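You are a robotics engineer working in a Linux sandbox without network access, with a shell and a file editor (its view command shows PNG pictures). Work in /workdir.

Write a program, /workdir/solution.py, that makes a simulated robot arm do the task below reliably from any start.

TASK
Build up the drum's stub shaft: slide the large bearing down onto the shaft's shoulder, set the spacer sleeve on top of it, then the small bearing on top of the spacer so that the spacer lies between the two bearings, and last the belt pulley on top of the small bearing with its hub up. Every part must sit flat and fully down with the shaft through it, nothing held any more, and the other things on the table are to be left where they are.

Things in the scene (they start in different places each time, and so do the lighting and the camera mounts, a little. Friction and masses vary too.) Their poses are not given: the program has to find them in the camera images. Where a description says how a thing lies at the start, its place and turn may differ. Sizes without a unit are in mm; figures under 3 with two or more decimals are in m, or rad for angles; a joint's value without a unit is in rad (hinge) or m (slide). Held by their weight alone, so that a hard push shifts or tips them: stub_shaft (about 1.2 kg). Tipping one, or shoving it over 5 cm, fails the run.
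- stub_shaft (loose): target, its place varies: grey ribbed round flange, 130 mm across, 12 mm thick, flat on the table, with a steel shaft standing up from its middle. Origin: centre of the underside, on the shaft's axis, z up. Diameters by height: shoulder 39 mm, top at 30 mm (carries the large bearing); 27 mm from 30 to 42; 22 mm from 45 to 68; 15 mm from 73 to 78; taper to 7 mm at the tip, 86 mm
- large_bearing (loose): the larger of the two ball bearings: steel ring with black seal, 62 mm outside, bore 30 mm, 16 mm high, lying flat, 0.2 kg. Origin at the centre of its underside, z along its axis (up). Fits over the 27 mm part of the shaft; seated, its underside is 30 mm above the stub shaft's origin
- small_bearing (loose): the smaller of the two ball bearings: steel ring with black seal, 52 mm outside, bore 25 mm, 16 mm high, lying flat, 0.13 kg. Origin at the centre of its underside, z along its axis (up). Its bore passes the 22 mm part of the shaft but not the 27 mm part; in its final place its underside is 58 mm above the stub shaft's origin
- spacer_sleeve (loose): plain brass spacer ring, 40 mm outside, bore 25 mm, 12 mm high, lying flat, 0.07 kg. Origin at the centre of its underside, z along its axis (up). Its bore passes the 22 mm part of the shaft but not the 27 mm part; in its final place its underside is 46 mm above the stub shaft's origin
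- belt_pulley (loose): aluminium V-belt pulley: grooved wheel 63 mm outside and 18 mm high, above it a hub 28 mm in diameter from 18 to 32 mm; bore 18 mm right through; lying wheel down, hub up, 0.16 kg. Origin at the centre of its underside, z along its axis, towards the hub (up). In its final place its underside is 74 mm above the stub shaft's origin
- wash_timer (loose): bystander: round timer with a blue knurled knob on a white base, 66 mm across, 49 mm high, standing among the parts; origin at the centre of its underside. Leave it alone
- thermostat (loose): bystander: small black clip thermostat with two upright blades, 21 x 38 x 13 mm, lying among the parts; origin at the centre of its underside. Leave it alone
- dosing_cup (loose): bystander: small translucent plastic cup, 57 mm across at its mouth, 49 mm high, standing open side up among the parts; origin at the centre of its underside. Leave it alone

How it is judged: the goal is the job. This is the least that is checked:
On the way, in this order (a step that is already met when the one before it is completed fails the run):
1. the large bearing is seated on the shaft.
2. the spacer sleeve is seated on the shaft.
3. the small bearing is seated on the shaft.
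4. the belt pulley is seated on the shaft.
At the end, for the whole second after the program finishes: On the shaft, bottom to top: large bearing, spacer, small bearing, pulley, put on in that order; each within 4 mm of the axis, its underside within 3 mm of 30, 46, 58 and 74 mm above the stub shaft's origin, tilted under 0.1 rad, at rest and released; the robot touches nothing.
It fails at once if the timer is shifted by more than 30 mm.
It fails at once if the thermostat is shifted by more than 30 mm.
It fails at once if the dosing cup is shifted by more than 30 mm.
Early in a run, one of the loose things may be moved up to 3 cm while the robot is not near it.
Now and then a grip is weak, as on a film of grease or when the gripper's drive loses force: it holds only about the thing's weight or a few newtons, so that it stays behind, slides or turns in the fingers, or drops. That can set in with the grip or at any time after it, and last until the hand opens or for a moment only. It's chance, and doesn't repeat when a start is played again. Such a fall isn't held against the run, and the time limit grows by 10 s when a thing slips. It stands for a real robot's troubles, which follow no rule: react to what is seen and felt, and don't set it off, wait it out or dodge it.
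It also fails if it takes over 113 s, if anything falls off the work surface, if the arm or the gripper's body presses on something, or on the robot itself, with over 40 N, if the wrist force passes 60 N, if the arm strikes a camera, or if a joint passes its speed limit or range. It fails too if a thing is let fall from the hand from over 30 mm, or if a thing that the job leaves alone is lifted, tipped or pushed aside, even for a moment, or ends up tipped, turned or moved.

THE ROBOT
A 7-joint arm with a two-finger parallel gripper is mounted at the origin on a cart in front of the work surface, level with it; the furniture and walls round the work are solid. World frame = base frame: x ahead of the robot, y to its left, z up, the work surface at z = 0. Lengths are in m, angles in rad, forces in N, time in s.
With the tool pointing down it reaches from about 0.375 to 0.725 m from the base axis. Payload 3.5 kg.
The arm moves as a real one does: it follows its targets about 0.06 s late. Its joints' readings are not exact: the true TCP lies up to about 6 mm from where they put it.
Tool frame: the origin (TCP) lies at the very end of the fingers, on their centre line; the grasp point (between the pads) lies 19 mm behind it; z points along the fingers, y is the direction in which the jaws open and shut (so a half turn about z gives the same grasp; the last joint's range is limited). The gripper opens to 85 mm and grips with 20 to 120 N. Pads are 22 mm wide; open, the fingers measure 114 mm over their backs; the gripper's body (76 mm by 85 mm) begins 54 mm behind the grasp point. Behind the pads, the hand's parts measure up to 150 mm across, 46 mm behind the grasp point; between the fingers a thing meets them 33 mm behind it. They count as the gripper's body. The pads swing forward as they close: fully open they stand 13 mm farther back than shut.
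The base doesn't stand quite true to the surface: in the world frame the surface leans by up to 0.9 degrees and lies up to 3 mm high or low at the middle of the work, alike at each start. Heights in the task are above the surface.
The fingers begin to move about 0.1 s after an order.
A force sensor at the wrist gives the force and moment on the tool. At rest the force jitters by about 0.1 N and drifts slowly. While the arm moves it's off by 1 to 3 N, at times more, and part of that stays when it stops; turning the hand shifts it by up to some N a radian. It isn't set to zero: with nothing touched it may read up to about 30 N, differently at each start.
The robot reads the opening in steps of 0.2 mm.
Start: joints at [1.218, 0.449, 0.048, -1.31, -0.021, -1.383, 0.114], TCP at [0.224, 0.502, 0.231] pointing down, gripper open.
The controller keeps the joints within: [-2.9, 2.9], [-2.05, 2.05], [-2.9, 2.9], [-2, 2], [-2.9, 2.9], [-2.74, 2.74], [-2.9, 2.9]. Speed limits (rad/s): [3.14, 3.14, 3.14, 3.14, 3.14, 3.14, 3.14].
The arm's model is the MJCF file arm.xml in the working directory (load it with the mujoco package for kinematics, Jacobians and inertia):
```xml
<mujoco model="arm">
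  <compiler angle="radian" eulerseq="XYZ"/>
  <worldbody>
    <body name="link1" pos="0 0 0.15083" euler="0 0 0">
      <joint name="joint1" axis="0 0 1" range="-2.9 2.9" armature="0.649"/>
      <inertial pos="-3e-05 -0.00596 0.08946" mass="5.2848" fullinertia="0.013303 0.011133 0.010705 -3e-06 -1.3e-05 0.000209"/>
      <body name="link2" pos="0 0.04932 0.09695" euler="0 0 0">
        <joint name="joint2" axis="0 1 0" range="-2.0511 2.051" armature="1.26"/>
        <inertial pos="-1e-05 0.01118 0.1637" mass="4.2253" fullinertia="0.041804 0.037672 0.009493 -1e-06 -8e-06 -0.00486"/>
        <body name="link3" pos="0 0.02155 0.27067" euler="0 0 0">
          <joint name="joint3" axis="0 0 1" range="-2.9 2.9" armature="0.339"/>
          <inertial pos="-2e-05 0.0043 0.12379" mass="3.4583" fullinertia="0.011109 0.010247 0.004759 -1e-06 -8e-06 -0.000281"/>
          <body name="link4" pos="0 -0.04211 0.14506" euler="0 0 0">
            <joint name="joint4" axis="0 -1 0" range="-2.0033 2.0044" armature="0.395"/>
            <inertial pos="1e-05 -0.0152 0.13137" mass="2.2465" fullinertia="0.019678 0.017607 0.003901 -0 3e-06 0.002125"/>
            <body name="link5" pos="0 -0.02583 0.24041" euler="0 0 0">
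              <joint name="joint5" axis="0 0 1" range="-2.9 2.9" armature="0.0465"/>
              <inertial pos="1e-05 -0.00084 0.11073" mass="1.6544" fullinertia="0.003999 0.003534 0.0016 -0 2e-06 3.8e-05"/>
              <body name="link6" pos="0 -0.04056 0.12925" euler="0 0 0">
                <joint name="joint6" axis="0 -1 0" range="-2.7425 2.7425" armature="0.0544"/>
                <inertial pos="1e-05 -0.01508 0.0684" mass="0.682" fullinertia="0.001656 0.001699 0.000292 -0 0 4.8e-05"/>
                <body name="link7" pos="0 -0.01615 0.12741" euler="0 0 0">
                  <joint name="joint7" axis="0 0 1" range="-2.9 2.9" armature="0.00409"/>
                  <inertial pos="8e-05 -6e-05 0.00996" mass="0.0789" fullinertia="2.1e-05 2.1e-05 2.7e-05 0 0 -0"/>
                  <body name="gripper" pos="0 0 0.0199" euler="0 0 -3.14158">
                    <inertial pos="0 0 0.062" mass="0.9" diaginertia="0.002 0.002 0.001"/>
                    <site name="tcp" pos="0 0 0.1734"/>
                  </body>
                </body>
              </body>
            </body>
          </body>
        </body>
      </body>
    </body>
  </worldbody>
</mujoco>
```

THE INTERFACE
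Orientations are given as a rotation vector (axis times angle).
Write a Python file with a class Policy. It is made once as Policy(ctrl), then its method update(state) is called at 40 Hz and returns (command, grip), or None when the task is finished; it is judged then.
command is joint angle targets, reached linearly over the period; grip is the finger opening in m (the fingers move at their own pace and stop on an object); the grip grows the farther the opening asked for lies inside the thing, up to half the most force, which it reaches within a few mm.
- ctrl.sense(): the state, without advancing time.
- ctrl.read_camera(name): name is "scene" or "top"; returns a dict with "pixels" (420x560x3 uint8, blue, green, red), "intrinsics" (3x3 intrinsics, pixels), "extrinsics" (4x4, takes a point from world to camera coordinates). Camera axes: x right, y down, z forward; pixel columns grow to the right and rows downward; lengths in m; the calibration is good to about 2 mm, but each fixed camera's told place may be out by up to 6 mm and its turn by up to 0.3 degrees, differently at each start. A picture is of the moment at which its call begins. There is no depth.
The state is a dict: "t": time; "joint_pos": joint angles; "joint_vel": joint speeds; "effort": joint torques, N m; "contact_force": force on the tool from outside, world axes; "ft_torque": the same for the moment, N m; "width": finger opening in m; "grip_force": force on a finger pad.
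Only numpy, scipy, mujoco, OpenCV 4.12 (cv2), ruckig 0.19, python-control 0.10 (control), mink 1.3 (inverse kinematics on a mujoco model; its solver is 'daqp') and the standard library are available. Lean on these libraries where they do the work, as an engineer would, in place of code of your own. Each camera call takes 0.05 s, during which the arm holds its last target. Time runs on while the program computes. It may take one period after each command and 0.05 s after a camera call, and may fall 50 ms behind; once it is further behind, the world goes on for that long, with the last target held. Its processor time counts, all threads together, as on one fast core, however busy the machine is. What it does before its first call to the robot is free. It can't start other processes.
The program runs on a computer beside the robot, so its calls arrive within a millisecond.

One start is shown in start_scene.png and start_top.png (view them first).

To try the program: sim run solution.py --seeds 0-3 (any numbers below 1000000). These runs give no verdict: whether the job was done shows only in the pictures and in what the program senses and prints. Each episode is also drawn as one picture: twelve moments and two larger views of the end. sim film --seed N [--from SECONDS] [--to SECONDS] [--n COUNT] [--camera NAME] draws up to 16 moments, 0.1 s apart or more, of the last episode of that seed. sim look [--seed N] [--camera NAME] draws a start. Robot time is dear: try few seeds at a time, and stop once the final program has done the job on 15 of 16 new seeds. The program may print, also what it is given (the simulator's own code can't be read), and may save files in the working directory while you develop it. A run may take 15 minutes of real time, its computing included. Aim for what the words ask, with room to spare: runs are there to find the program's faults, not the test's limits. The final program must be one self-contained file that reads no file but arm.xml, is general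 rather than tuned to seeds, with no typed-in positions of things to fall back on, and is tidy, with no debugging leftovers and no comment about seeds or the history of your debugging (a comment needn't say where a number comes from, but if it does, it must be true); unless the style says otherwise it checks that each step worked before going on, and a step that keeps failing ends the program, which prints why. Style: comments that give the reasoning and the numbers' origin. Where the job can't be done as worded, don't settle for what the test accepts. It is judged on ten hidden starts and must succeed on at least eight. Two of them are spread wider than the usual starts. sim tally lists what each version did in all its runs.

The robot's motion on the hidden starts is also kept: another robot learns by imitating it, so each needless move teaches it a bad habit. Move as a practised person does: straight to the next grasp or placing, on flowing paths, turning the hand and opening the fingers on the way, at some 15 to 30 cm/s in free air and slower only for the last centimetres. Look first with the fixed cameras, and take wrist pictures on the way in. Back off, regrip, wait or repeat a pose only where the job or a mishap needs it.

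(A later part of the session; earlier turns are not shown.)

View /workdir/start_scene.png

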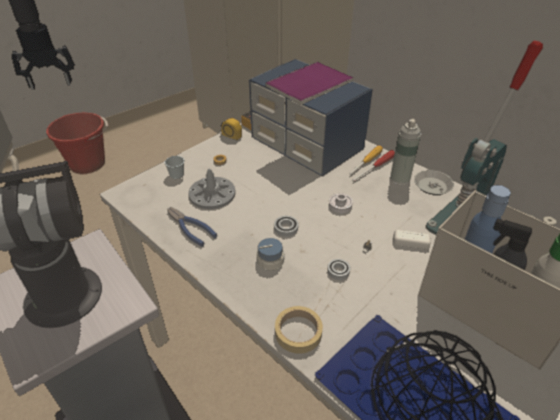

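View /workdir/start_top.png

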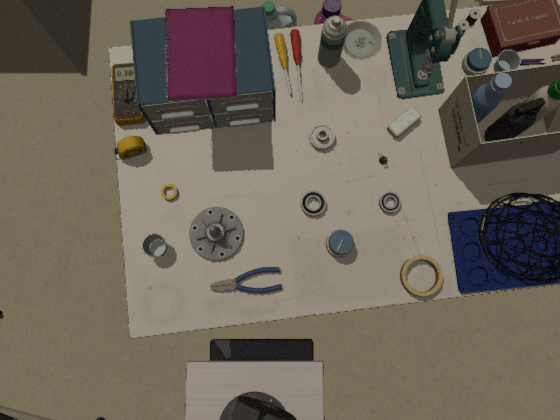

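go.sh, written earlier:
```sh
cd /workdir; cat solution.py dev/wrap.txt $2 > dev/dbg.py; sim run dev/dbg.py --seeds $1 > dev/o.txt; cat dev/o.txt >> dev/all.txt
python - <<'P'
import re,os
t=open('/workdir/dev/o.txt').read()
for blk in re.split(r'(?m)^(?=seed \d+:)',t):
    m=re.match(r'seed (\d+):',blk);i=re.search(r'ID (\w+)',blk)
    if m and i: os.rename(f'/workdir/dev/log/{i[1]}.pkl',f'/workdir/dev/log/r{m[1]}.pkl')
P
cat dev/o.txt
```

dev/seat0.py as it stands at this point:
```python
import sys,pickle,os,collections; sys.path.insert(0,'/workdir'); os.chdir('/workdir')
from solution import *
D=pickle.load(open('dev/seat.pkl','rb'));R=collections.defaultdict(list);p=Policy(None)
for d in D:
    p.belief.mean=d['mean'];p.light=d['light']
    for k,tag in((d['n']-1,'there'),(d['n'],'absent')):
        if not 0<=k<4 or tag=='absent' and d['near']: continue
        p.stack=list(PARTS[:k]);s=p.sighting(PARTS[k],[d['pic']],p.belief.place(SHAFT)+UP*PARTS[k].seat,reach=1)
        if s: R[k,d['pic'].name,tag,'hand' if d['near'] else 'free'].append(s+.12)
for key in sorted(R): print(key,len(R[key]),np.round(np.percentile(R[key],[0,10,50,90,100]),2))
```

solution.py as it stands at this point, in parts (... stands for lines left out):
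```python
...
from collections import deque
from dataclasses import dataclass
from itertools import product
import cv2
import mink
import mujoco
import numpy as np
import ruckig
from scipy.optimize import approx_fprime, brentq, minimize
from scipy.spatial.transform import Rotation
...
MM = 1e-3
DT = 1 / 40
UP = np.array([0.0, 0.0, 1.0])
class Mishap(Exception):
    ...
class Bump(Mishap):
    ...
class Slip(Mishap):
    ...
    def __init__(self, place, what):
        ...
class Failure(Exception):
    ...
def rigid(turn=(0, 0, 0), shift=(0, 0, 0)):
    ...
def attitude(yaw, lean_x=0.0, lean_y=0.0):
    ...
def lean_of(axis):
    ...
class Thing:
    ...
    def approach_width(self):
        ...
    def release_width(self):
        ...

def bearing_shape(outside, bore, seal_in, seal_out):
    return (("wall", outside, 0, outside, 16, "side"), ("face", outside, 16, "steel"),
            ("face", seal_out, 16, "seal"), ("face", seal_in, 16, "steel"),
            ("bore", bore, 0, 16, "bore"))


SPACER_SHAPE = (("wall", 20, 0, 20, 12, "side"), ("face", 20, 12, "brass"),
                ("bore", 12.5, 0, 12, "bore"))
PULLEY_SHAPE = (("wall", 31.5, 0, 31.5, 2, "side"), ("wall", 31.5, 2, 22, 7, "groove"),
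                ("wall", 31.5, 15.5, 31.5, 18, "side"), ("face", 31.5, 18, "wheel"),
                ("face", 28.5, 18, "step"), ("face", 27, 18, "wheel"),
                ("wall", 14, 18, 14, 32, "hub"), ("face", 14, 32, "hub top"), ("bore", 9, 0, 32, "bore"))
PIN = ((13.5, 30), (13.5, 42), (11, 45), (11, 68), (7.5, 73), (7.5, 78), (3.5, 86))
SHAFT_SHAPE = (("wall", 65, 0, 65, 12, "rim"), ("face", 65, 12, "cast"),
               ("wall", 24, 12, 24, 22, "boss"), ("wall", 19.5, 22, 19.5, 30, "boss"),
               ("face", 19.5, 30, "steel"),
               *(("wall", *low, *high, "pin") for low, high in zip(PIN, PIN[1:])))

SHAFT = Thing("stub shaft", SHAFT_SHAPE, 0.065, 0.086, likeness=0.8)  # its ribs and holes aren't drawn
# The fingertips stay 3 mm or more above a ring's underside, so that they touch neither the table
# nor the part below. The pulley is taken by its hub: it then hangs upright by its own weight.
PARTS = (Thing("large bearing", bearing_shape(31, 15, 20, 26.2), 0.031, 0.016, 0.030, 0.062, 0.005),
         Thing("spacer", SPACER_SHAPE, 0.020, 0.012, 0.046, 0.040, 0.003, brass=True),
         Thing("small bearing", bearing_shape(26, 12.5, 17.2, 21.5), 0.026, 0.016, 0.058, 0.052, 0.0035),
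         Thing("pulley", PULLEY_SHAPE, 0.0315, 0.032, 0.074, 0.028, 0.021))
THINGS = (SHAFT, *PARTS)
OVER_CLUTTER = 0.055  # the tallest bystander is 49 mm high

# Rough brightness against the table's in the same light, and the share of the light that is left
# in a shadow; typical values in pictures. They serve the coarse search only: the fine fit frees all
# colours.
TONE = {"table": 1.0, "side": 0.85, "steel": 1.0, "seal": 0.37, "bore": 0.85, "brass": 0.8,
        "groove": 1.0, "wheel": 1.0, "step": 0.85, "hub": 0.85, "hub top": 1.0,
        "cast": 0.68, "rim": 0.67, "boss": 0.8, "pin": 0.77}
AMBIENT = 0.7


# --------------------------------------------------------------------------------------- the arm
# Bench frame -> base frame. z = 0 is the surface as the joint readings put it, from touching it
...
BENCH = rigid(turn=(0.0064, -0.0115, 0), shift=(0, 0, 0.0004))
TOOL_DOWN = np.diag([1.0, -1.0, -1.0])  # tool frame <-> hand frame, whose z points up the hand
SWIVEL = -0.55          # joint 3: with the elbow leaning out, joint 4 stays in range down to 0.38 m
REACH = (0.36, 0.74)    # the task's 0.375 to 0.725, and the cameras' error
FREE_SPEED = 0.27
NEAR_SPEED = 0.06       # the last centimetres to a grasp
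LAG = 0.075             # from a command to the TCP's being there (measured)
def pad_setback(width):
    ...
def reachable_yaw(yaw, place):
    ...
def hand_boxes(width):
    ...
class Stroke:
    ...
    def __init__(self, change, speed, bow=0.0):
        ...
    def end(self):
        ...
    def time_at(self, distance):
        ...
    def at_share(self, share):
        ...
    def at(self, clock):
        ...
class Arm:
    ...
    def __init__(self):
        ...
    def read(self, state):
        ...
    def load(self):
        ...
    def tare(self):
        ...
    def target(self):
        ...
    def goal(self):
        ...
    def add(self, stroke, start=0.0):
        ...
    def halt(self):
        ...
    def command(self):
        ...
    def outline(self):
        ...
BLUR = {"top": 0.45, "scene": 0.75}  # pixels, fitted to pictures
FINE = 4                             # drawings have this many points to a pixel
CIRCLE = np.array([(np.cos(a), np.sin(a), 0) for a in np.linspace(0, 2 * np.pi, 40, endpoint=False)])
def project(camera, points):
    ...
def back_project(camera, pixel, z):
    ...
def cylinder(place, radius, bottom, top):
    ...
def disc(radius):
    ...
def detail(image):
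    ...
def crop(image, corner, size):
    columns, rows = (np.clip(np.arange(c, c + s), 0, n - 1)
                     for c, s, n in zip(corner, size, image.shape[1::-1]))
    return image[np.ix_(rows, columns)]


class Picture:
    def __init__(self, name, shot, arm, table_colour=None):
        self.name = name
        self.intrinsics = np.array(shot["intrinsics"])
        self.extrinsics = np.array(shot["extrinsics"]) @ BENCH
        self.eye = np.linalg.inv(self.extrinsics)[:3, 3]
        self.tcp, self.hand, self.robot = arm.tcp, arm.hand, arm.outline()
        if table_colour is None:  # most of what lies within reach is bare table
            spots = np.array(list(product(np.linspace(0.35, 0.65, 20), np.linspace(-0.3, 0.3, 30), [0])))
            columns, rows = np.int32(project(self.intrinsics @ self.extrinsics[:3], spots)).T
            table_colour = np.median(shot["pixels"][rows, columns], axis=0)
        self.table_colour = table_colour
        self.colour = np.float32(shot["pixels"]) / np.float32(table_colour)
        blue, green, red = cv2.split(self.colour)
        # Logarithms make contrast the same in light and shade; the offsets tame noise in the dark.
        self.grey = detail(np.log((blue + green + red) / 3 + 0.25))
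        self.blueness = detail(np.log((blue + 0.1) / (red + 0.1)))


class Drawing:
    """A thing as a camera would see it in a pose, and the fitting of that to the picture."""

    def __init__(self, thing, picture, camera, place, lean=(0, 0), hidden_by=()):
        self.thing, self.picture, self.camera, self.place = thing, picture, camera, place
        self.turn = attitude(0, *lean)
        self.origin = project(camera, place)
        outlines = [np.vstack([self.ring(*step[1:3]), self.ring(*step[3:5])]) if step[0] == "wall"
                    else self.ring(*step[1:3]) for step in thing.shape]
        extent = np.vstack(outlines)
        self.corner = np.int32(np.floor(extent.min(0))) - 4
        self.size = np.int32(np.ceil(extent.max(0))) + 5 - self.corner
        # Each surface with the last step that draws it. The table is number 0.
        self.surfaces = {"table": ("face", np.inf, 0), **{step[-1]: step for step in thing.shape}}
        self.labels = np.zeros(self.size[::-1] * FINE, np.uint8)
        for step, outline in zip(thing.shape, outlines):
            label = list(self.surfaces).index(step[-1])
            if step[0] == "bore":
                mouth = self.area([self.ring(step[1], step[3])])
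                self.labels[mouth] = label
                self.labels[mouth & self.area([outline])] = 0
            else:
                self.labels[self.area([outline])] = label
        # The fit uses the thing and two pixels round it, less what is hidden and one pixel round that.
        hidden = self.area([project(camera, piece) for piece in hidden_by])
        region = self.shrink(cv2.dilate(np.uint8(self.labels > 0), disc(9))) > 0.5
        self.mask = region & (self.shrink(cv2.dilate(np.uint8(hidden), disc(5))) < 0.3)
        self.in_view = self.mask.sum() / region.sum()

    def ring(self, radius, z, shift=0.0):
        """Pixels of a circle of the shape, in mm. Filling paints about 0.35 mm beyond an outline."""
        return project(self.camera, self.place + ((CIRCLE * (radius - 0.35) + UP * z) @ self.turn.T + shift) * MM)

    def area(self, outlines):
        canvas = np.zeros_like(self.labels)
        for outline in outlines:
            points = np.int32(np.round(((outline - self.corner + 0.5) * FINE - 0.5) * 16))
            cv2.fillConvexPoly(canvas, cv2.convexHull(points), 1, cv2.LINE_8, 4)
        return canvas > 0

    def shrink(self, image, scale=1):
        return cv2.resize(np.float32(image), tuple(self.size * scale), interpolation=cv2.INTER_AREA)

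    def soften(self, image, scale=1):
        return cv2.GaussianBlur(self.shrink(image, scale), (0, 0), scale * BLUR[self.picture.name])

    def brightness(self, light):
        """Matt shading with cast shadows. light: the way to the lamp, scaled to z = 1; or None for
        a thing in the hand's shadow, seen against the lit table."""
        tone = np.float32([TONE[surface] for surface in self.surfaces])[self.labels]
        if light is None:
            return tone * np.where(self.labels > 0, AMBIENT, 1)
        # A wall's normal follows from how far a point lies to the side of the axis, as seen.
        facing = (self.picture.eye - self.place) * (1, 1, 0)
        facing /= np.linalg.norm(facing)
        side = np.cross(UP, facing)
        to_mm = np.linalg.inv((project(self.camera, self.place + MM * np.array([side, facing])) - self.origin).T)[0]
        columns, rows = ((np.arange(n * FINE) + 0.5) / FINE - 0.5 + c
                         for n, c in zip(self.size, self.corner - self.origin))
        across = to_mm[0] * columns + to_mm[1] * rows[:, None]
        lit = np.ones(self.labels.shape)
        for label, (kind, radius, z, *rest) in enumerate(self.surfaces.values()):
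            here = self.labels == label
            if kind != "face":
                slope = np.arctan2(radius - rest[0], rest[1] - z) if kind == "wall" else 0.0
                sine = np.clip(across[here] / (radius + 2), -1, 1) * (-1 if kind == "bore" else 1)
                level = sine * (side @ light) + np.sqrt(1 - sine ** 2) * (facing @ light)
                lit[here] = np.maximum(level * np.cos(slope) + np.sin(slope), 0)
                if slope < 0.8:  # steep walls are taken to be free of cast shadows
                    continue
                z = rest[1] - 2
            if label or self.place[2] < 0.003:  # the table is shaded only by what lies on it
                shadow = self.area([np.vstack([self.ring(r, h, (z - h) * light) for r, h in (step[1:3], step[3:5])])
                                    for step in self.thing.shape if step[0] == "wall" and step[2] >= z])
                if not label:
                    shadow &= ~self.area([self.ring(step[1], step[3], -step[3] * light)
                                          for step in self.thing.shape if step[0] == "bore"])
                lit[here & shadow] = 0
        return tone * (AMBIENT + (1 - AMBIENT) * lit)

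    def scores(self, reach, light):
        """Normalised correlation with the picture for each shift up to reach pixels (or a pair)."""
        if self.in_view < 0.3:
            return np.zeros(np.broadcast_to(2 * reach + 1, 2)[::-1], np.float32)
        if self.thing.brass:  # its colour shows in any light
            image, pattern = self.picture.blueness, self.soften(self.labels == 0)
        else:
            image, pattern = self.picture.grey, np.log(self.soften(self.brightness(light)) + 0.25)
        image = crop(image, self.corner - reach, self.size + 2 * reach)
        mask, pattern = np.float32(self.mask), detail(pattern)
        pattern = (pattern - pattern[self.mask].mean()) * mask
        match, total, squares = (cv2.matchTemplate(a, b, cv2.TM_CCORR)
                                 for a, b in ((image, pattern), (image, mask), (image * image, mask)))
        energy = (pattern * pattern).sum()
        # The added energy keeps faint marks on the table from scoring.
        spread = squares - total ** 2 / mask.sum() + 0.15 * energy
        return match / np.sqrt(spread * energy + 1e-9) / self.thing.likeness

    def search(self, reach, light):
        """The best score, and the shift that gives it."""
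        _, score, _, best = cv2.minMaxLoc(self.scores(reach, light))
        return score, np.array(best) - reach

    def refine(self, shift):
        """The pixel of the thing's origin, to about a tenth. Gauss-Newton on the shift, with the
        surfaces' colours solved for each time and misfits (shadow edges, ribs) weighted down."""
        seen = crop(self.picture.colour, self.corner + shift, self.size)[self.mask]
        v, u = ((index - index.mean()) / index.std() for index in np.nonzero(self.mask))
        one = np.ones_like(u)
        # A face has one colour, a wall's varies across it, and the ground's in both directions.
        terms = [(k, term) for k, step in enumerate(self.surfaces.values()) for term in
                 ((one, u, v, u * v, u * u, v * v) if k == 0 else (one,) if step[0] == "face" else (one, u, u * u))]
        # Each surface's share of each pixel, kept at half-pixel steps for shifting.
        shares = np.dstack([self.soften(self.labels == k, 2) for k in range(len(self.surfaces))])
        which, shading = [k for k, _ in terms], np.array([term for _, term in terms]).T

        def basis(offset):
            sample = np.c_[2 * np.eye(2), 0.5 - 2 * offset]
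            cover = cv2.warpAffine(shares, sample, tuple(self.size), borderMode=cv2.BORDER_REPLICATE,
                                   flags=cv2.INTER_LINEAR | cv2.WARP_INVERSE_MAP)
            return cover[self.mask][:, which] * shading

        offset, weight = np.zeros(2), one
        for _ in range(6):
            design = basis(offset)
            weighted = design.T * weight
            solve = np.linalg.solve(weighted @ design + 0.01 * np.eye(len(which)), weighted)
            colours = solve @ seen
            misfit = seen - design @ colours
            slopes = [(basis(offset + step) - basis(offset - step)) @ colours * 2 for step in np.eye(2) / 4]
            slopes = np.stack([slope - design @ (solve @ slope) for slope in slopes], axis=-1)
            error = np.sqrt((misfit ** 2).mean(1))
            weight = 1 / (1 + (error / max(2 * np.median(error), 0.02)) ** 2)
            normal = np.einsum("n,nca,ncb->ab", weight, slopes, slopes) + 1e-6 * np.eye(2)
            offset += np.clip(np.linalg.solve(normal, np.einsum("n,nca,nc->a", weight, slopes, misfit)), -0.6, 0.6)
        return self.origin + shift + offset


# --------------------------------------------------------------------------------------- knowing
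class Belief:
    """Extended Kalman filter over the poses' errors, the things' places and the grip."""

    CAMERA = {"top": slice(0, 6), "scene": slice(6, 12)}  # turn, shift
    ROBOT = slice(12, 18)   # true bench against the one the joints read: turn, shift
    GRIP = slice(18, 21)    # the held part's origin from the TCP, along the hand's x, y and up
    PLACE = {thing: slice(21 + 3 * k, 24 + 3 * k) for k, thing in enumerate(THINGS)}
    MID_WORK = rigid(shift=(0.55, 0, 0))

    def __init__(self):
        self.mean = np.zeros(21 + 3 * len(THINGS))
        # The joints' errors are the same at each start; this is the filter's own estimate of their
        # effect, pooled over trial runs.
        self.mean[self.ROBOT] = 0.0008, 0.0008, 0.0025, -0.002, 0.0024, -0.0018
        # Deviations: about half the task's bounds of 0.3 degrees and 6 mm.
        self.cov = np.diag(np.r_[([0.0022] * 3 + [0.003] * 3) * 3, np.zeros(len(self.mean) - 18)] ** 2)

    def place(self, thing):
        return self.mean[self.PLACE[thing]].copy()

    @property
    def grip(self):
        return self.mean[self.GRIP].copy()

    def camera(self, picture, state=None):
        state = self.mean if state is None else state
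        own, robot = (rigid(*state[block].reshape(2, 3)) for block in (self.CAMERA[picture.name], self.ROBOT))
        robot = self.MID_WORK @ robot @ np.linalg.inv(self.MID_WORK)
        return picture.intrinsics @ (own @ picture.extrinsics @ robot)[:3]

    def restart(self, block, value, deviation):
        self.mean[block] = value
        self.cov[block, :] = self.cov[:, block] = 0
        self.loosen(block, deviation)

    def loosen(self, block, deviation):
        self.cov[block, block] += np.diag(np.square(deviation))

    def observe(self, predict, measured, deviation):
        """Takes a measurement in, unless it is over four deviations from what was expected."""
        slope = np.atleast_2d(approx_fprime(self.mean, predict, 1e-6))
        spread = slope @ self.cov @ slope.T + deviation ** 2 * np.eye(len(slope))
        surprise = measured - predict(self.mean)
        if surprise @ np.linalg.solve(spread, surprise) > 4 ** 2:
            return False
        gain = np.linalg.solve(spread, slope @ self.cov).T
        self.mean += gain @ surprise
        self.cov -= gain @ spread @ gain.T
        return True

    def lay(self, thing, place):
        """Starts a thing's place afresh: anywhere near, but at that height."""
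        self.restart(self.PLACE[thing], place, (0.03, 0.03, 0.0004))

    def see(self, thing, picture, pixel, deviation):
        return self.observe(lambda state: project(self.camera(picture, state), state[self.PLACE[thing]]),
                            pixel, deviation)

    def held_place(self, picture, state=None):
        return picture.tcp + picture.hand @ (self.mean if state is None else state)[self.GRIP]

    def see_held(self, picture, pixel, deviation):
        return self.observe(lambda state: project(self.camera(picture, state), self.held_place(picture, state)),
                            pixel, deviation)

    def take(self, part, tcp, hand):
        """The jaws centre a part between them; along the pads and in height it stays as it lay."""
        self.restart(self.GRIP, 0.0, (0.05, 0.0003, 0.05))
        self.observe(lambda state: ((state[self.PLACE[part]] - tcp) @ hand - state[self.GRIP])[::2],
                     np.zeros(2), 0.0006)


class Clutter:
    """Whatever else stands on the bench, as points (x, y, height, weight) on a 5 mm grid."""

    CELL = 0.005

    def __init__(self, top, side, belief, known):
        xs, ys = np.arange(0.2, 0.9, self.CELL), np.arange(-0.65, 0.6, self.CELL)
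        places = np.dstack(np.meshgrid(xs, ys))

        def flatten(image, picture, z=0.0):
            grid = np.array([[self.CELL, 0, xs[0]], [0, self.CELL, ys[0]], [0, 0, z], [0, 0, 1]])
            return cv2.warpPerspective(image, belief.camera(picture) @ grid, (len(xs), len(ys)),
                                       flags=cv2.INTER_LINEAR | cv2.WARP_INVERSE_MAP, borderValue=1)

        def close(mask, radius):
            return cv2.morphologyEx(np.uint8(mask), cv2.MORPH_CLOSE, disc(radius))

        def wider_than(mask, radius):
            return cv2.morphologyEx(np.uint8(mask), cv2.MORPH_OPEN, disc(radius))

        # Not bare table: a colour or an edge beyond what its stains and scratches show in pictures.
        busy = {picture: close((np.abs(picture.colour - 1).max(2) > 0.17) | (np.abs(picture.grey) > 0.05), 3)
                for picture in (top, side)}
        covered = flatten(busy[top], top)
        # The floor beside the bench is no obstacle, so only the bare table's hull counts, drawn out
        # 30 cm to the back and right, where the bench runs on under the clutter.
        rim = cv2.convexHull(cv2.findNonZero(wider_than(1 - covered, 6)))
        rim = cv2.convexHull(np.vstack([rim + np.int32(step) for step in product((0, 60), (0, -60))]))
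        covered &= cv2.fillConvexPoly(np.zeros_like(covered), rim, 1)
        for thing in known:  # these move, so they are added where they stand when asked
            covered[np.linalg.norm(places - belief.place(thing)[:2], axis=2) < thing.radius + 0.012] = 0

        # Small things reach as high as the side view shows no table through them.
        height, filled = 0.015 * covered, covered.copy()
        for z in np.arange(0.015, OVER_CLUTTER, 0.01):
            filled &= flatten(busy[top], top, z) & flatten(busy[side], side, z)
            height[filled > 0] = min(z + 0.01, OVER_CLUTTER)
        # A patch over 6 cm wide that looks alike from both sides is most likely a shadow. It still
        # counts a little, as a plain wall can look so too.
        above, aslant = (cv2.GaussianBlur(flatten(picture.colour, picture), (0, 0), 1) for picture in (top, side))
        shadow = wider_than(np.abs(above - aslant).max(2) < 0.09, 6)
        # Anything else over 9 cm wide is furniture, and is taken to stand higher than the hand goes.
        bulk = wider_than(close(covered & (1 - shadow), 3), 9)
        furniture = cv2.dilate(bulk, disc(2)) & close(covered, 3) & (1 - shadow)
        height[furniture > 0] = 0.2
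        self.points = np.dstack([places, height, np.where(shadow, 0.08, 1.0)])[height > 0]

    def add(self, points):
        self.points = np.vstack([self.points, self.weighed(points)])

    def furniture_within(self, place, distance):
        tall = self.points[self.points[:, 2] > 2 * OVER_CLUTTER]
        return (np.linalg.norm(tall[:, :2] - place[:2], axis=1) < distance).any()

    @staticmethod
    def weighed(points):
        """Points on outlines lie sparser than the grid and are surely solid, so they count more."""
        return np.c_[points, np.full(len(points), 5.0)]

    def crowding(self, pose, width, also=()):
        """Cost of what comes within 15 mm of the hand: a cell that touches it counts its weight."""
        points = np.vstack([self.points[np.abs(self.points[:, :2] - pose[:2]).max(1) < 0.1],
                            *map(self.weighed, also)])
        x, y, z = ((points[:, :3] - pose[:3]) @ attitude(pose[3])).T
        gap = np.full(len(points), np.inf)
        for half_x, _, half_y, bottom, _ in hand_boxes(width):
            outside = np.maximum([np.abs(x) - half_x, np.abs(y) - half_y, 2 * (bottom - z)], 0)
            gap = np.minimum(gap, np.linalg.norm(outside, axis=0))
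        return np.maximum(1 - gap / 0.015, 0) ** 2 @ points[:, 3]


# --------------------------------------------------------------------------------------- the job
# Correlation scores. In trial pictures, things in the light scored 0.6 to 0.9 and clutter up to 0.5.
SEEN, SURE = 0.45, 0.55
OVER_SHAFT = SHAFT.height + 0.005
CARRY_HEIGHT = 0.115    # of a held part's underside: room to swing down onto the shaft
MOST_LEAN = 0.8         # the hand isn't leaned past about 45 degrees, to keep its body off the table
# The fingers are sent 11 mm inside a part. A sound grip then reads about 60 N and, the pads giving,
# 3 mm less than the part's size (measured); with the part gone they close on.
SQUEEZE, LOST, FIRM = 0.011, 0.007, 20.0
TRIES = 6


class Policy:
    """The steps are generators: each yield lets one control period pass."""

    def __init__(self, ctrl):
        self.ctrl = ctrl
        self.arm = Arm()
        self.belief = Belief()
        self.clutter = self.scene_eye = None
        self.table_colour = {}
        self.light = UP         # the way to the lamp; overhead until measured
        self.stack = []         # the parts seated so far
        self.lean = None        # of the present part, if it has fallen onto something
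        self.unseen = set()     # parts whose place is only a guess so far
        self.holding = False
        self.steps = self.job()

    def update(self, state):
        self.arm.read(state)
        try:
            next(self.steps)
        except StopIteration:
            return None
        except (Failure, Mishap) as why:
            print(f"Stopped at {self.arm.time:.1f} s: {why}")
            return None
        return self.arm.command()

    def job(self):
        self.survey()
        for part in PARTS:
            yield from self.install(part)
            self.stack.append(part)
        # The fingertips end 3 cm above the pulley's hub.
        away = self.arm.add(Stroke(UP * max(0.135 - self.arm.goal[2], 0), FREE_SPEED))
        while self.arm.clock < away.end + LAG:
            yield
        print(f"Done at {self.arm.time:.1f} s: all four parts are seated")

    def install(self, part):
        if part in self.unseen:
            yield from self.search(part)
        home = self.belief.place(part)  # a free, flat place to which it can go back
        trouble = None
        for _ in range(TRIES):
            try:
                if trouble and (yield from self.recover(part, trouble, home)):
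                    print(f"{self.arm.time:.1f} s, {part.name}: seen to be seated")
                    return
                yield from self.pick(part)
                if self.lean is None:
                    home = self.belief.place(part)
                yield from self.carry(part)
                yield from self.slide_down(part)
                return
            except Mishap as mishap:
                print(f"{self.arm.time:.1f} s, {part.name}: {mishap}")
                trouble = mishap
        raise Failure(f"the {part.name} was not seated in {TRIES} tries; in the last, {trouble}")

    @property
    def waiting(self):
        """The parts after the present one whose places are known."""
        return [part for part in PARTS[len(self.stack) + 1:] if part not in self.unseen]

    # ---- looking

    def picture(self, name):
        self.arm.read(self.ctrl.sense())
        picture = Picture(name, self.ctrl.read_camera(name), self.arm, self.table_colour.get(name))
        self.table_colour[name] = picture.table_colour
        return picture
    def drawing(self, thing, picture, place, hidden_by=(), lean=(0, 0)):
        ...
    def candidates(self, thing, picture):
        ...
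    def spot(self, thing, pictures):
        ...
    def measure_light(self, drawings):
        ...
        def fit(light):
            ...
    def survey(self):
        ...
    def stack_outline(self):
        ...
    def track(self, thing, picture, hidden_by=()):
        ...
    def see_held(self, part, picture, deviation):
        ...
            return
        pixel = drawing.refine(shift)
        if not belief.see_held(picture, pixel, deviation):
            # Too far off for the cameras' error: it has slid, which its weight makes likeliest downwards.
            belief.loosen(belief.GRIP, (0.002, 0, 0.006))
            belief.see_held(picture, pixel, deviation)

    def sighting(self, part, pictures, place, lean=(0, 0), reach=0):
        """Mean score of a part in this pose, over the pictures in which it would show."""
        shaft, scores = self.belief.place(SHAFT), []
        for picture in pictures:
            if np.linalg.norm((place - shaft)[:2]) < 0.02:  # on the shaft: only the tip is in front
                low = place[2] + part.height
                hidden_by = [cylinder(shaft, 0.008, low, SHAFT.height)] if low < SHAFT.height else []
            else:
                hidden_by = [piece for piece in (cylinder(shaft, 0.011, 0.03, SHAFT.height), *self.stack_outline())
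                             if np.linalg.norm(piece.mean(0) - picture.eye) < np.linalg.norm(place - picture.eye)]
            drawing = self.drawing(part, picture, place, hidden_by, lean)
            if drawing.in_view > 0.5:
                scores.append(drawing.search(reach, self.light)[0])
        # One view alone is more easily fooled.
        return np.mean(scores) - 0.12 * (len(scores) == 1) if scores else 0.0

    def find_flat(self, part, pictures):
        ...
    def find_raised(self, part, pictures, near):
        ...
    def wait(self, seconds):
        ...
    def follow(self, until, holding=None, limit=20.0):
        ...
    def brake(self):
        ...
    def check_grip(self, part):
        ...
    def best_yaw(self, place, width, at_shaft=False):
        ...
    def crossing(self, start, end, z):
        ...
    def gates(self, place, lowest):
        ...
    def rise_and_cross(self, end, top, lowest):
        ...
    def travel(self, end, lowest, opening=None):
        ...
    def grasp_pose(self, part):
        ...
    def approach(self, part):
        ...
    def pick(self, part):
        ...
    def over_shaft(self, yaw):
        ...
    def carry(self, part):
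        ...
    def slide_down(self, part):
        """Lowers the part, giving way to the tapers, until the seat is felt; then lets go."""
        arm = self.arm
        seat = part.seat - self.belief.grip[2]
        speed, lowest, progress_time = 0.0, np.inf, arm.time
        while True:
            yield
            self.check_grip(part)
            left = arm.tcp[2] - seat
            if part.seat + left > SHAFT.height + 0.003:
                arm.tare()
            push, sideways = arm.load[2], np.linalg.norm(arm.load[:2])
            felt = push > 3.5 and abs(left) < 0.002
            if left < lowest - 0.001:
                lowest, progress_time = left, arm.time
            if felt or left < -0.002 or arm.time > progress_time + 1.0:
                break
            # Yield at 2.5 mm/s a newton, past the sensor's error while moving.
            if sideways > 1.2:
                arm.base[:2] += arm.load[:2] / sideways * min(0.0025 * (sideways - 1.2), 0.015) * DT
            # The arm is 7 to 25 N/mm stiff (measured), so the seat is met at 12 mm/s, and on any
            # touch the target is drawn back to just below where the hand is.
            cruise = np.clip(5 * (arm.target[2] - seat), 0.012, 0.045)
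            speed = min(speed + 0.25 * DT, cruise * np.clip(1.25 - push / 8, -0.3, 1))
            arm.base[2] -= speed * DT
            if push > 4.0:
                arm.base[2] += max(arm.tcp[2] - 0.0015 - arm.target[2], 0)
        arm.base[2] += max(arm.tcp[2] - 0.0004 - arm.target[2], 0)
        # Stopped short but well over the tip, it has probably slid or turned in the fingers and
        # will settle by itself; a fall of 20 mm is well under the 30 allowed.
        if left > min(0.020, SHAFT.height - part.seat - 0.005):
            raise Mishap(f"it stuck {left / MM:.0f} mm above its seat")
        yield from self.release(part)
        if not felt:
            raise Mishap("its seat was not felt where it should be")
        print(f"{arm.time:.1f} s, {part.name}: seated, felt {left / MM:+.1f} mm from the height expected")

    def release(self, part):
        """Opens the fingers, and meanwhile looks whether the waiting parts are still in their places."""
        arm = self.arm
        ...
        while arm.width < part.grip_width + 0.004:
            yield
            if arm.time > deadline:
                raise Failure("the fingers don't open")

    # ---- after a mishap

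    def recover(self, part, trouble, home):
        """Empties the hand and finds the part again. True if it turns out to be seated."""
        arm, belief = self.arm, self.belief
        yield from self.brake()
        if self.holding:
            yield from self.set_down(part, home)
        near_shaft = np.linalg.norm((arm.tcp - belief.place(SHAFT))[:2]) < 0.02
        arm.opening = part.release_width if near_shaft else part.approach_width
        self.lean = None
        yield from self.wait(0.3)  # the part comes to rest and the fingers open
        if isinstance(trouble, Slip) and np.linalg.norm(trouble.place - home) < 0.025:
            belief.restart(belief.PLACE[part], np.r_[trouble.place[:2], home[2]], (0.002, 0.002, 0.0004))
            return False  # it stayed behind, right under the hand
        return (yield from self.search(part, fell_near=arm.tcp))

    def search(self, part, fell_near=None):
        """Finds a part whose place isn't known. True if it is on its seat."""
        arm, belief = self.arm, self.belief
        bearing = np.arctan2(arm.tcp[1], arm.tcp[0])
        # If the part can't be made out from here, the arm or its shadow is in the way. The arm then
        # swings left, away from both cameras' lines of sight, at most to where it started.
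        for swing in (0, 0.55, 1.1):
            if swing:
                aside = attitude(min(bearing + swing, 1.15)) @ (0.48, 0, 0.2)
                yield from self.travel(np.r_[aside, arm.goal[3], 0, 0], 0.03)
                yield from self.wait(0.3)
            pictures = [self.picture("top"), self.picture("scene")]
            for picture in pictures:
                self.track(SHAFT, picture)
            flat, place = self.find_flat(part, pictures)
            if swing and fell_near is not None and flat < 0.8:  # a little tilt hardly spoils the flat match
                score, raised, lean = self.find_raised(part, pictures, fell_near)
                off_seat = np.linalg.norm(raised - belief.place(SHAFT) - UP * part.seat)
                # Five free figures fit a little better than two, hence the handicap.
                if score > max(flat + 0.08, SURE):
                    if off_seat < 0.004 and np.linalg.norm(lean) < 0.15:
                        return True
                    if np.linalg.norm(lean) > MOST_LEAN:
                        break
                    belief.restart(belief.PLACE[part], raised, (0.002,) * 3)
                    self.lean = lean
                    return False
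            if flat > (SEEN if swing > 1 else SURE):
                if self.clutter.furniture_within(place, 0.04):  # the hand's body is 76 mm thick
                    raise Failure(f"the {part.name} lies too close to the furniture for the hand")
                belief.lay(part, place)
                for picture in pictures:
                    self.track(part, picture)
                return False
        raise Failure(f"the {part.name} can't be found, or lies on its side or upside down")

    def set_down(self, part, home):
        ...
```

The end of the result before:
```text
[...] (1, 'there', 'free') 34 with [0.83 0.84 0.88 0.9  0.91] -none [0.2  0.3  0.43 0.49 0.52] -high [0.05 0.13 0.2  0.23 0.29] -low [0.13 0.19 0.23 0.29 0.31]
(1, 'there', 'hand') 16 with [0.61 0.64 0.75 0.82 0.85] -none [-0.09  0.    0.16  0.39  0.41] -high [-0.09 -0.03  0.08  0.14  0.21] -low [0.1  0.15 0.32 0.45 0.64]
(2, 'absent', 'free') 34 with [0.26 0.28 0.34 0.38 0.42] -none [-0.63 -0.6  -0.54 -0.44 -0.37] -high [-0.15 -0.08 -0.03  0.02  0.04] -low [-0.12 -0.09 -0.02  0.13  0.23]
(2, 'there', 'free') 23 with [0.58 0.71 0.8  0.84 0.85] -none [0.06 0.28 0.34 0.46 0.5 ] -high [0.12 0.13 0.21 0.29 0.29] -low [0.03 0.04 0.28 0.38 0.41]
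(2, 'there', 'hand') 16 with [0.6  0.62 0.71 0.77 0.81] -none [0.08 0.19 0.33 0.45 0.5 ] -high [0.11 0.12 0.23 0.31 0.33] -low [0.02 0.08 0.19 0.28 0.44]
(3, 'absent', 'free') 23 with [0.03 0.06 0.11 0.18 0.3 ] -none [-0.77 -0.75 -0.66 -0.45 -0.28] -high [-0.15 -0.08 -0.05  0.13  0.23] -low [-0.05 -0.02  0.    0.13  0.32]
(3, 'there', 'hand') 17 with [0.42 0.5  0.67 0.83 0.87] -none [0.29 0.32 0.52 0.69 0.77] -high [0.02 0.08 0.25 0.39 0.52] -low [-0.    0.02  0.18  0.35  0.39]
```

```bash
cd /workdir && python - <<'EOF'
s=open('solution.py').read()
def rep(a,b,n=1):
    global s
    assert s.count(a)==n,(a,s.count(a))
    s=s.replace(a,b)
rep('''SPACER_SHAPE = (("wall", 20, 0, 20, 12, "side"), ("face", 20, 12, "brass"),
                ("bore", 12.5, 0, 12, "bore"))''','''SPACER_SHAPE = (("wall", 20, 0, 20, 12, "brass side"), ("face", 20, 12, "brass"),
                ("bore", 12.5, 0, 12, "brass bore"))''')
rep('''SHAFT_SHAPE = (("wall", 65, 0, 65, 12, "rim"), ("face", 65, 12, "cast"),
               ("wall", 24, 12, 24, 22, "boss"), ("wall", 19.5, 22, 19.5, 30, "boss"),
               ("face", 19.5, 30, "steel"),
               *(("wall", *low, *high, "pin") for low, high in zip(PIN, PIN[1:])))

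SHAFT = Thing("stub shaft", SHAFT_SHAPE, 0.065, 0.086, likeness=0.8)  # its ribs and holes aren't drawn
''','''

def shaft_shape(parts=(), raised=0):
    """The shaft with these parts on it, the last one so many mm above its seat."""
    shape = [("wall", 65, 0, 65, 12, "rim"), ("face", 65, 12, "cast"), ("wall", 24, 12, 24, 22, "boss"),
             ("wall", 19.5, 22, 19.5, 30, "boss"), ("face", 19.5, 30, "steel")]
    top = 30
    for part in parts:
        base = part.seat / MM + (raised if part is parts[-1] else 0)
        top = base + part.height / MM
        for kind, radius, z, *rest, surface in part.shape:
            if kind == "bore" and top < PIN[-1][1]:  # the shaft fills it but for a dark gap
                kind, z, rest, surface = "face", rest[0], [], "gap"
            rest = [*rest[:-1], base + rest[-1]] if rest else []
            shape.append((kind, radius, base + z, *rest, f"{part.name}/{surface}"))
    return (*shape, *(("wall", r0, max(z0, top), r1, z1, "pin")
                      for (r0, z0), (r1, z1) in zip(PIN, PIN[1:]) if z1 > top))


SHAFT = Thing("stub shaft", shaft_shape(), 0.065, 0.086, likeness=0.8)  # its ribs and holes aren't drawn
''')
rep('''TONE = {"table": 1.0, "side": 0.85, "steel": 1.0, "seal": 0.37, "bore": 0.85, "brass": 0.8,
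''','''TONE = {"table": 1.0, "side": 0.85, "steel": 1.0, "seal": 0.37, "bore": 0.85, "gap": 0.37,
        "brass": 0.8, "brass side": 0.85, "brass bore": 0.85,
''')
rep('''np.float32([TONE[surface] for surface in self.surfaces])''','''np.float32([TONE[surface.split("/")[-1]] for surface in self.surfaces])''')
rep('''            image, pattern = self.picture.blueness, self.soften(self.labels == 0)
''','''            plain = np.array(["brass" not in surface for surface in self.surfaces])
            image, pattern = self.picture.blueness, self.soften(plain[self.labels])
''')
rep('''    def shrink(self, image, scale=1):''','''    def confine(self, points):
        """Uses only what lies within the outline of these points."""
        region = self.shrink(self.area([project(self.camera, points)])) > 0.5
        self.mask &= region
        self.in_view = self.mask.sum() / region.sum()

    def shrink(self, image, scale=1):''')
rep('''    def sighting(self, part, pictures, place, lean=(0, 0), reach=0):''','''    def on_seat(self, part, picture):
        """Whether the side view shows the part seated. The whole stack is drawn three ways: with the
        part on its seat, with it perched 7 mm (some two pixels) higher, and without it."""
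        def room():
            return cylinder(self.belief.place(SHAFT), part.radius + 0.003,
                            part.seat - 0.003, part.seat + part.height + 0.003)

        def score(parts, raised=0):
            stack = Thing("stack", shaft_shape(parts, raised), SHAFT.radius, SHAFT.height, brass=part.brass)
            drawing = self.drawing(stack, picture, self.belief.place(SHAFT))
            drawing.confine(room())
            return max(drawing.search(0, light)[0] for light in (self.light, None))

        self.track(SHAFT, picture, [room()])
        # Seated parts scored 0.35 and more in trial pictures, even in the hand's shadow.
        return score([*self.stack, part]) > max(score([*self.stack, part], 7), score(self.stack), 0.3)

    def sighting(self, part, pictures, place, lean=(0, 0), reach=0):''')
rep('''        speed, lowest, progress_time = 0.0, np.inf, arm.time
''','''        speed, lowest, stalled = 0.0, np.inf, 0.0
''')
rep('''            if left < lowest - 0.001:
                lowest, progress_time = left, arm.time
            if felt or left < -0.002 or arm.time > progress_time + 1.0:
                break
''','''            # A taper gets a second to centre the part. With no sideways force there is none to wait for.
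            stalled += DT if sideways > 1.2 else 3 * DT
            if left < lowest - 0.001:
                lowest, stalled = left, 0.0
            if felt or left < -0.002 or stalled > 1.0:
                break
''')
rep('''        if not felt:
            raise Mishap("its seat was not felt where it should be")
        print(f"{arm.time:.1f} s, {part.name}: seated, felt {left / MM:+.1f} mm from the height expected")
''','''        if not felt:
            yield from self.wait(0.15)  # it settles
            if not self.on_seat(part, self.picture("scene")):
                raise Mishap(f"let go {left / MM:+.0f} mm from its seat, it isn't seen there")
        print(f"{arm.time:.1f} s, {part.name}: {'felt' if felt else 'seen'} to be seated; "
              f"the hand stopped {left / MM:+.1f} mm from the height expected")
''')
rep('''        near_shaft = np.linalg.norm((arm.tcp - belief.place(SHAFT))[:2]) < 0.02
        arm.opening = part.release_width if near_shaft else part.approach_width
''','''        arm.opening = part.release_width if self.at_shaft(arm.tcp) else part.approach_width
''')
rep('''    def recover(self, part, trouble, home):''','''    def at_shaft(self, place):
        return np.linalg.norm((place - self.belief.place(SHAFT))[:2]) < 0.02

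    def recover(self, part, trouble, home):''')
rep('''            if np.linalg.norm((place - shaft)[:2]) < 0.02:  # on the shaft''','''            if self.at_shaft(place):  # on the shaft''')
rep('''            for picture in pictures:
                self.track(SHAFT, picture)
            flat, place''','''            if fell_near is not None and self.at_shaft(fell_near) and self.on_seat(part, pictures[1]):
                return True
            for picture in pictures:
                self.track(SHAFT, picture)
            flat, place''')
open('solution.py','w').write(s)
EOF
cat > dev/seat3.py <<'EOF'
import sys,pickle,os,collections,time; sys.path.insert(0,'/workdir'); os.chdir('/workdir')
from solution import *
D=pickle.load(open('dev/seat.pkl','rb'));R=collections.defaultdict(list);p=Policy(None);T=[]
for d in D:
    if d['pic'].name!='scene': continue
    for k,tag in((d['n']-1,'there'),(d['n'],'absent')):
        if not 0<=k<4: continue
        if tag=='there' and d['near'] and d['pic'].tcp[2]>.095 and d['n']<4: continue
        p.belief=Belief();p.belief.mean=d['mean'].copy();p.belief.cov*=.01;p.light=d['light'];p.stack=list(PARTS[:k])
        t=time.process_time();R[k,tag,'hand' if d['near'] else 'free'].append(p.on_seat(PARTS[k],d['pic']));T.append(time.process_time()-t)
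for key in sorted(R): print(key,sum(R[key]),'of',len(R[key]))
print(np.max(T))
EOF
OMP_NUM_THREADS=1 python dev/seat3.py; awk 'length>120' solution.py; grep -n "at_shaft" solution.py
```

```text
(0, 'absent', 'free') 0 of 49
(0, 'absent', 'hand') 0 of 15
(0, 'there', 'free') 28 of 32
(0, 'there', 'hand') 16 of 16
(1, 'absent', 'free') 0 of 32
(1, 'absent', 'hand') 0 of 32
(1, 'there', 'free') 34 of 34
(1, 'there', 'hand') 16 of 16
(2, 'absent', 'free') 0 of 34
(2, 'absent', 'hand') 0 of 32
(2, 'there', 'free') 26 of 32
(2, 'there', 'hand') 16 of 16
(3, 'absent', 'free') 0 of 32
(3, 'absent', 'hand') 1 of 32
(3, 'there', 'hand') 17 of 17
0.03950932600000012
859:            if self.at_shaft(place):  # on the shaft: only the tip is in front
942:    def best_yaw(self, place, width, at_shaft=False):
947:        if not at_shaft:
1080:        yaw = self.best_yaw(belief.place(SHAFT) + UP * (part.seat + hang), part.release_width, at_shaft=True)
1153:    def at_shaft(self, place):
1162:        arm.opening = part.release_width if self.at_shaft(arm.tcp) else part.approach_width
1182:            if fell_near is not None and self.at_shaft(fell_near) and self.on_seat(part, pictures[1]):
```

```bash
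cd /workdir && cat > dev/seat4.py <<'EOF'
import sys,pickle,os,collections,time; sys.path.insert(0,'/workdir'); os.chdir('/workdir')
from solution import *
D=pickle.load(open('dev/seat.pkl','rb'));p=Policy(None);ims=[]
os_=Drawing.search;S=[]
def ns(s,r,l):
    o=os_(s,r,l)
    if s.thing.name=='stack':S.append((round(o[0],2),round(s.in_view,2)))
    return o
Drawing.search=ns
for d in D:
    if d['pic'].name!='scene': continue
    for k,tag in((d['n']-1,'there'),(d['n'],'absent')):
        if not 0<=k<4: continue
        if tag=='there' and d['near'] and d['pic'].tcp[2]>.095 and d['n']<4: continue
        p.belief=Belief();p.belief.mean=d['mean'].copy();p.belief.cov*=.01;p.light=d['light'];p.stack=list(PARTS[:k]);S.clear()
        r=p.on_seat(PARTS[k],d['pic'])
        if r!=(tag=='there') or (k==3 and r): print(d['seed'],round(d['t'],1),k,tag,r,round(d['pic'].tcp[2],3),[float(s[0]) for s in S],S[0][1])
EOF
OMP_NUM_THREADS=1 python dev/seat4.py
```

```text
204 29.4 3 there True 0.135 [0.66, 0.46, -0.27, -0.06, 0.07, 0.13] 0.85
207 26.8 3 there True 0.135 [0.78, 0.24, -0.16, -0.09, 0.08, 0.07] 0.86
0 27.7 3 there True 0.094 [0.35, 0.79, 0.35, 0.56, 0.15, 0.11] 0.57
0 28.6 3 there True 0.154 [0.22, 0.87, 0.26, 0.48, 0.06, 0.0] 0.85
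1 26.9 3 there True 0.135 [0.49, 0.32, -0.23, 0.1, -0.14, -0.03] 0.85
2 27.4 3 there True 0.135 [0.67, 0.44, 0.36, 0.15, -0.01, 0.05] 0.85
3 20.4 3 absent True 0.058 [0.46, 0.37, -0.01, 0.1, 0.16, 0.45] 0.33
3 22.1 2 there False 0.062 [0.0, 0.0, 0.0, 0.0, 0.0, 0.0] 0.23
3 23.2 2 there False 0.021 [0.0, 0.0, 0.0, 0.0, 0.0, 0.0] 0.0
3 27.0 3 there True 0.136 [0.13, 0.51, -0.14, 0.09, -0.13, -0.1] 0.86
6 22.2 2 there False 0.061 [0.0, 0.0, 0.0, 0.0, 0.0, 0.0] 0.14
6 23.3 2 there False 0.021 [0.0, 0.0, 0.0, 0.0, 0.0, 0.0] 0.0
6 27.7 3 there True 0.135 [0.55, 0.67, 0.13, 0.19, -0.01, -0.06] 0.86
7 10.8 0 there False 0.053 [0.0, 0.0, 0.0, 0.0, 0.0, 0.0] 0.0
7 11.8 0 there False 0.002 [0.0, 0.0, 0.0, 0.0, 0.0, 0.0] 0.0
7 28.9 3 there True 0.135 [0.45, 0.56, -0.08, 0.26, -0.12, -0.05] 0.86
8 30.1 3 there True 0.135 [0.35, 0.31, -0.0, 0.23, -0.03, -0.05] 0.86
9 27.5 3 there True 0.135 [0.48, 0.26, 0.28, 0.07, 0.15, 0.06] 0.85
10 9.5 0 there False 0.052 [0.0, 0.0, 0.0, 0.0, 0.0, 0.0] 0.0
10 10.6 0 there False 0.002 [0.0, 0.0, 0.0, 0.0, 0.0, 0.0] 0.0
10 27.7 3 there True 0.135 [0.57, 0.25, -0.33, -0.07, -0.05, 0.05] 0.86
11 24.9 3 there True 0.135 [0.85, 0.34, 0.21, 0.02, 0.1, 0.04] 0.88
102 30.3 3 there True 0.135 [0.65, 0.5, 0.3, 0.15, 0.14, 0.2] 0.86
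111 28.6 3 there True 0.135 [0.69, 0.06, -0.04, -0.05, 0.15, 0.09] 0.86
114 23.1 2 there False 0.021 [0.0, 0.0, 0.0, 0.0, 0.0, 0.0] 0.0
114 27.1 3 there True 0.135 [0.51, 0.44, 0.02, 0.06, 0.1, 0.09] 0.85
117 24.5 2 there False 0.06 [0.0, 0.0, 0.0, 0.0, 0.0, 0.0] 0.23
117 29.0 3 there True 0.135 [0.69, 0.31, 0.04, -0.03, 0.19, 0.13] 0.86
```

```bash
cd /workdir && python - <<'EOF'
s=open('solution.py').read()
def rep(a,b,n=1):
    global s
    assert s.count(a)==n,(a,s.count(a))
    s=s.replace(a,b)
rep('''        # Seated parts scored 0.35 and more in trial pictures, even in the hand's shadow.
        return score([*self.stack, part]) > max(score([*self.stack, part], 7), score(self.stack), 0.3)
''','''        # In trial pictures a seated part scored 0.35 or more, and 0.1 more than either other drawing.
        return score([*self.stack, part]) > 0.05 + max(score([*self.stack, part], 7), score(self.stack), 0.25)
''')
rep('''    def best_yaw(self, place, width, at_shaft=False):''','''    def best_yaw(self, place, width):''')
rep('''        if not at_shaft:
''','''        if not self.at_shaft(place):
''')
rep(''', part.release_width, at_shaft=True)''',''', part.release_width)''')
rep('''    def at_shaft(self, place):
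        return np.linalg.norm((place - self.belief.place(SHAFT))[:2]) < 0.02

''','')
rep('''    # ---- looking
''','''    def at_shaft(self, place):
        return np.linalg.norm((place - self.belief.place(SHAFT))[:2]) < 0.02

    # ---- looking
''')
open('solution.py','w').write(s)
EOF
OMP_NUM_THREADS=1 python dev/seat3.py
cat > dev/hz.txt <<'EOF'

class Policy(Policy):
    def slide_down(s,part):
        k=len(s.stack); flip=s.belief.place(SHAFT)[1]>0
        dz=([5,-4,6,4],[-4,5,-4,-4])[int(flip)][k]
        s.belief.mean[20]+=dz*MM; print('  height error',dz)
        yield from super().slide_down(part)
EOF
bash dev/go.sh 207 dev/hz.txt;  bash dev/go.sh 204 dev/hz.txt
```

```text
(0, 'absent', 'free') 0 of 49
(0, 'absent', 'hand') 0 of 15
(0, 'there', 'free') 28 of 32
(0, 'there', 'hand') 16 of 16
(1, 'absent', 'free') 0 of 32
(1, 'absent', 'hand') 0 of 32
(1, 'there', 'free') 34 of 34
(1, 'there', 'hand') 16 of 16
(2, 'absent', 'free') 0 of 34
(2, 'absent', 'hand') 0 of 32
(2, 'there', 'free') 26 of 32
(2, 'there', 'hand') 16 of 16
(3, 'absent', 'free') 0 of 32
(3, 'absent', 'hand') 0 of 32
(3, 'there', 'hand') 17 of 17
0.03914539500000025
seed 207: ran (29.57 s, 0.82 s of it while the program computed)
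  peaks (forces smoothed over 0.04 s; joint_speed as a share of its limit): {'wrist_N': 19.45, 'joint_speed': 0.23}
  printed:
      height error 5
    9.8 s, large bearing: seen to be seated; the hand stopped +4.8 mm from the height expected
      height error -4
    16.4 s, spacer: seen to be seated; the hand stopped -2.3 mm from the height expected
      height error 6
    22.4 s, small bearing: seen to be seated; the hand stopped +6.4 mm from the height expected
      height error 4
    27.4 s, pulley: seen to be seated; the hand stopped +4.2 mm from the height expected
    Done at 28.2 s: all four parts are seated
    ID fcea3756 robot [-0.16  1.43  2.96 -1.91  1.49 -0.69] shaft [ 0.58 -0.06  0.  ]
seed 207 drawn, picture: /workdir/pics/film_88_207.png
1 run
seed 204: ran (34.03 s, 0.78 s of it while the program computed)
  peaks (forces smoothed over 0.04 s; joint_speed as a share of its limit): {'wrist_N': 17.84, 'joint_speed': 0.59}
  printed:
    6.0 s, large bearing: the grip went weak
      height error -4
    12.1 s, large bearing: seen to be seated; the hand stopped -2.3 mm from the height expected
      height error 5
    20.3 s, spacer: seen to be seated; the hand stopped +4.7 mm from the height expected
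      height error -4
    25.8 s, small bearing: seen to be seated; the hand stopped -2.1 mm from the height expected
      height error -4
    31.9 s, pulley: seen to be seated; the hand stopped -2.2 mm from the height expected
    Done at 32.6 s: all four parts are seated
    ID b2deac54 robot [ 2.5   1.4   2.66 -0.13  1.02 -2.81] shaft [0.53 0.05 0.  ]
seed 204 drawn, picture: /workdir/pics/film_89_204.png
1 run
```

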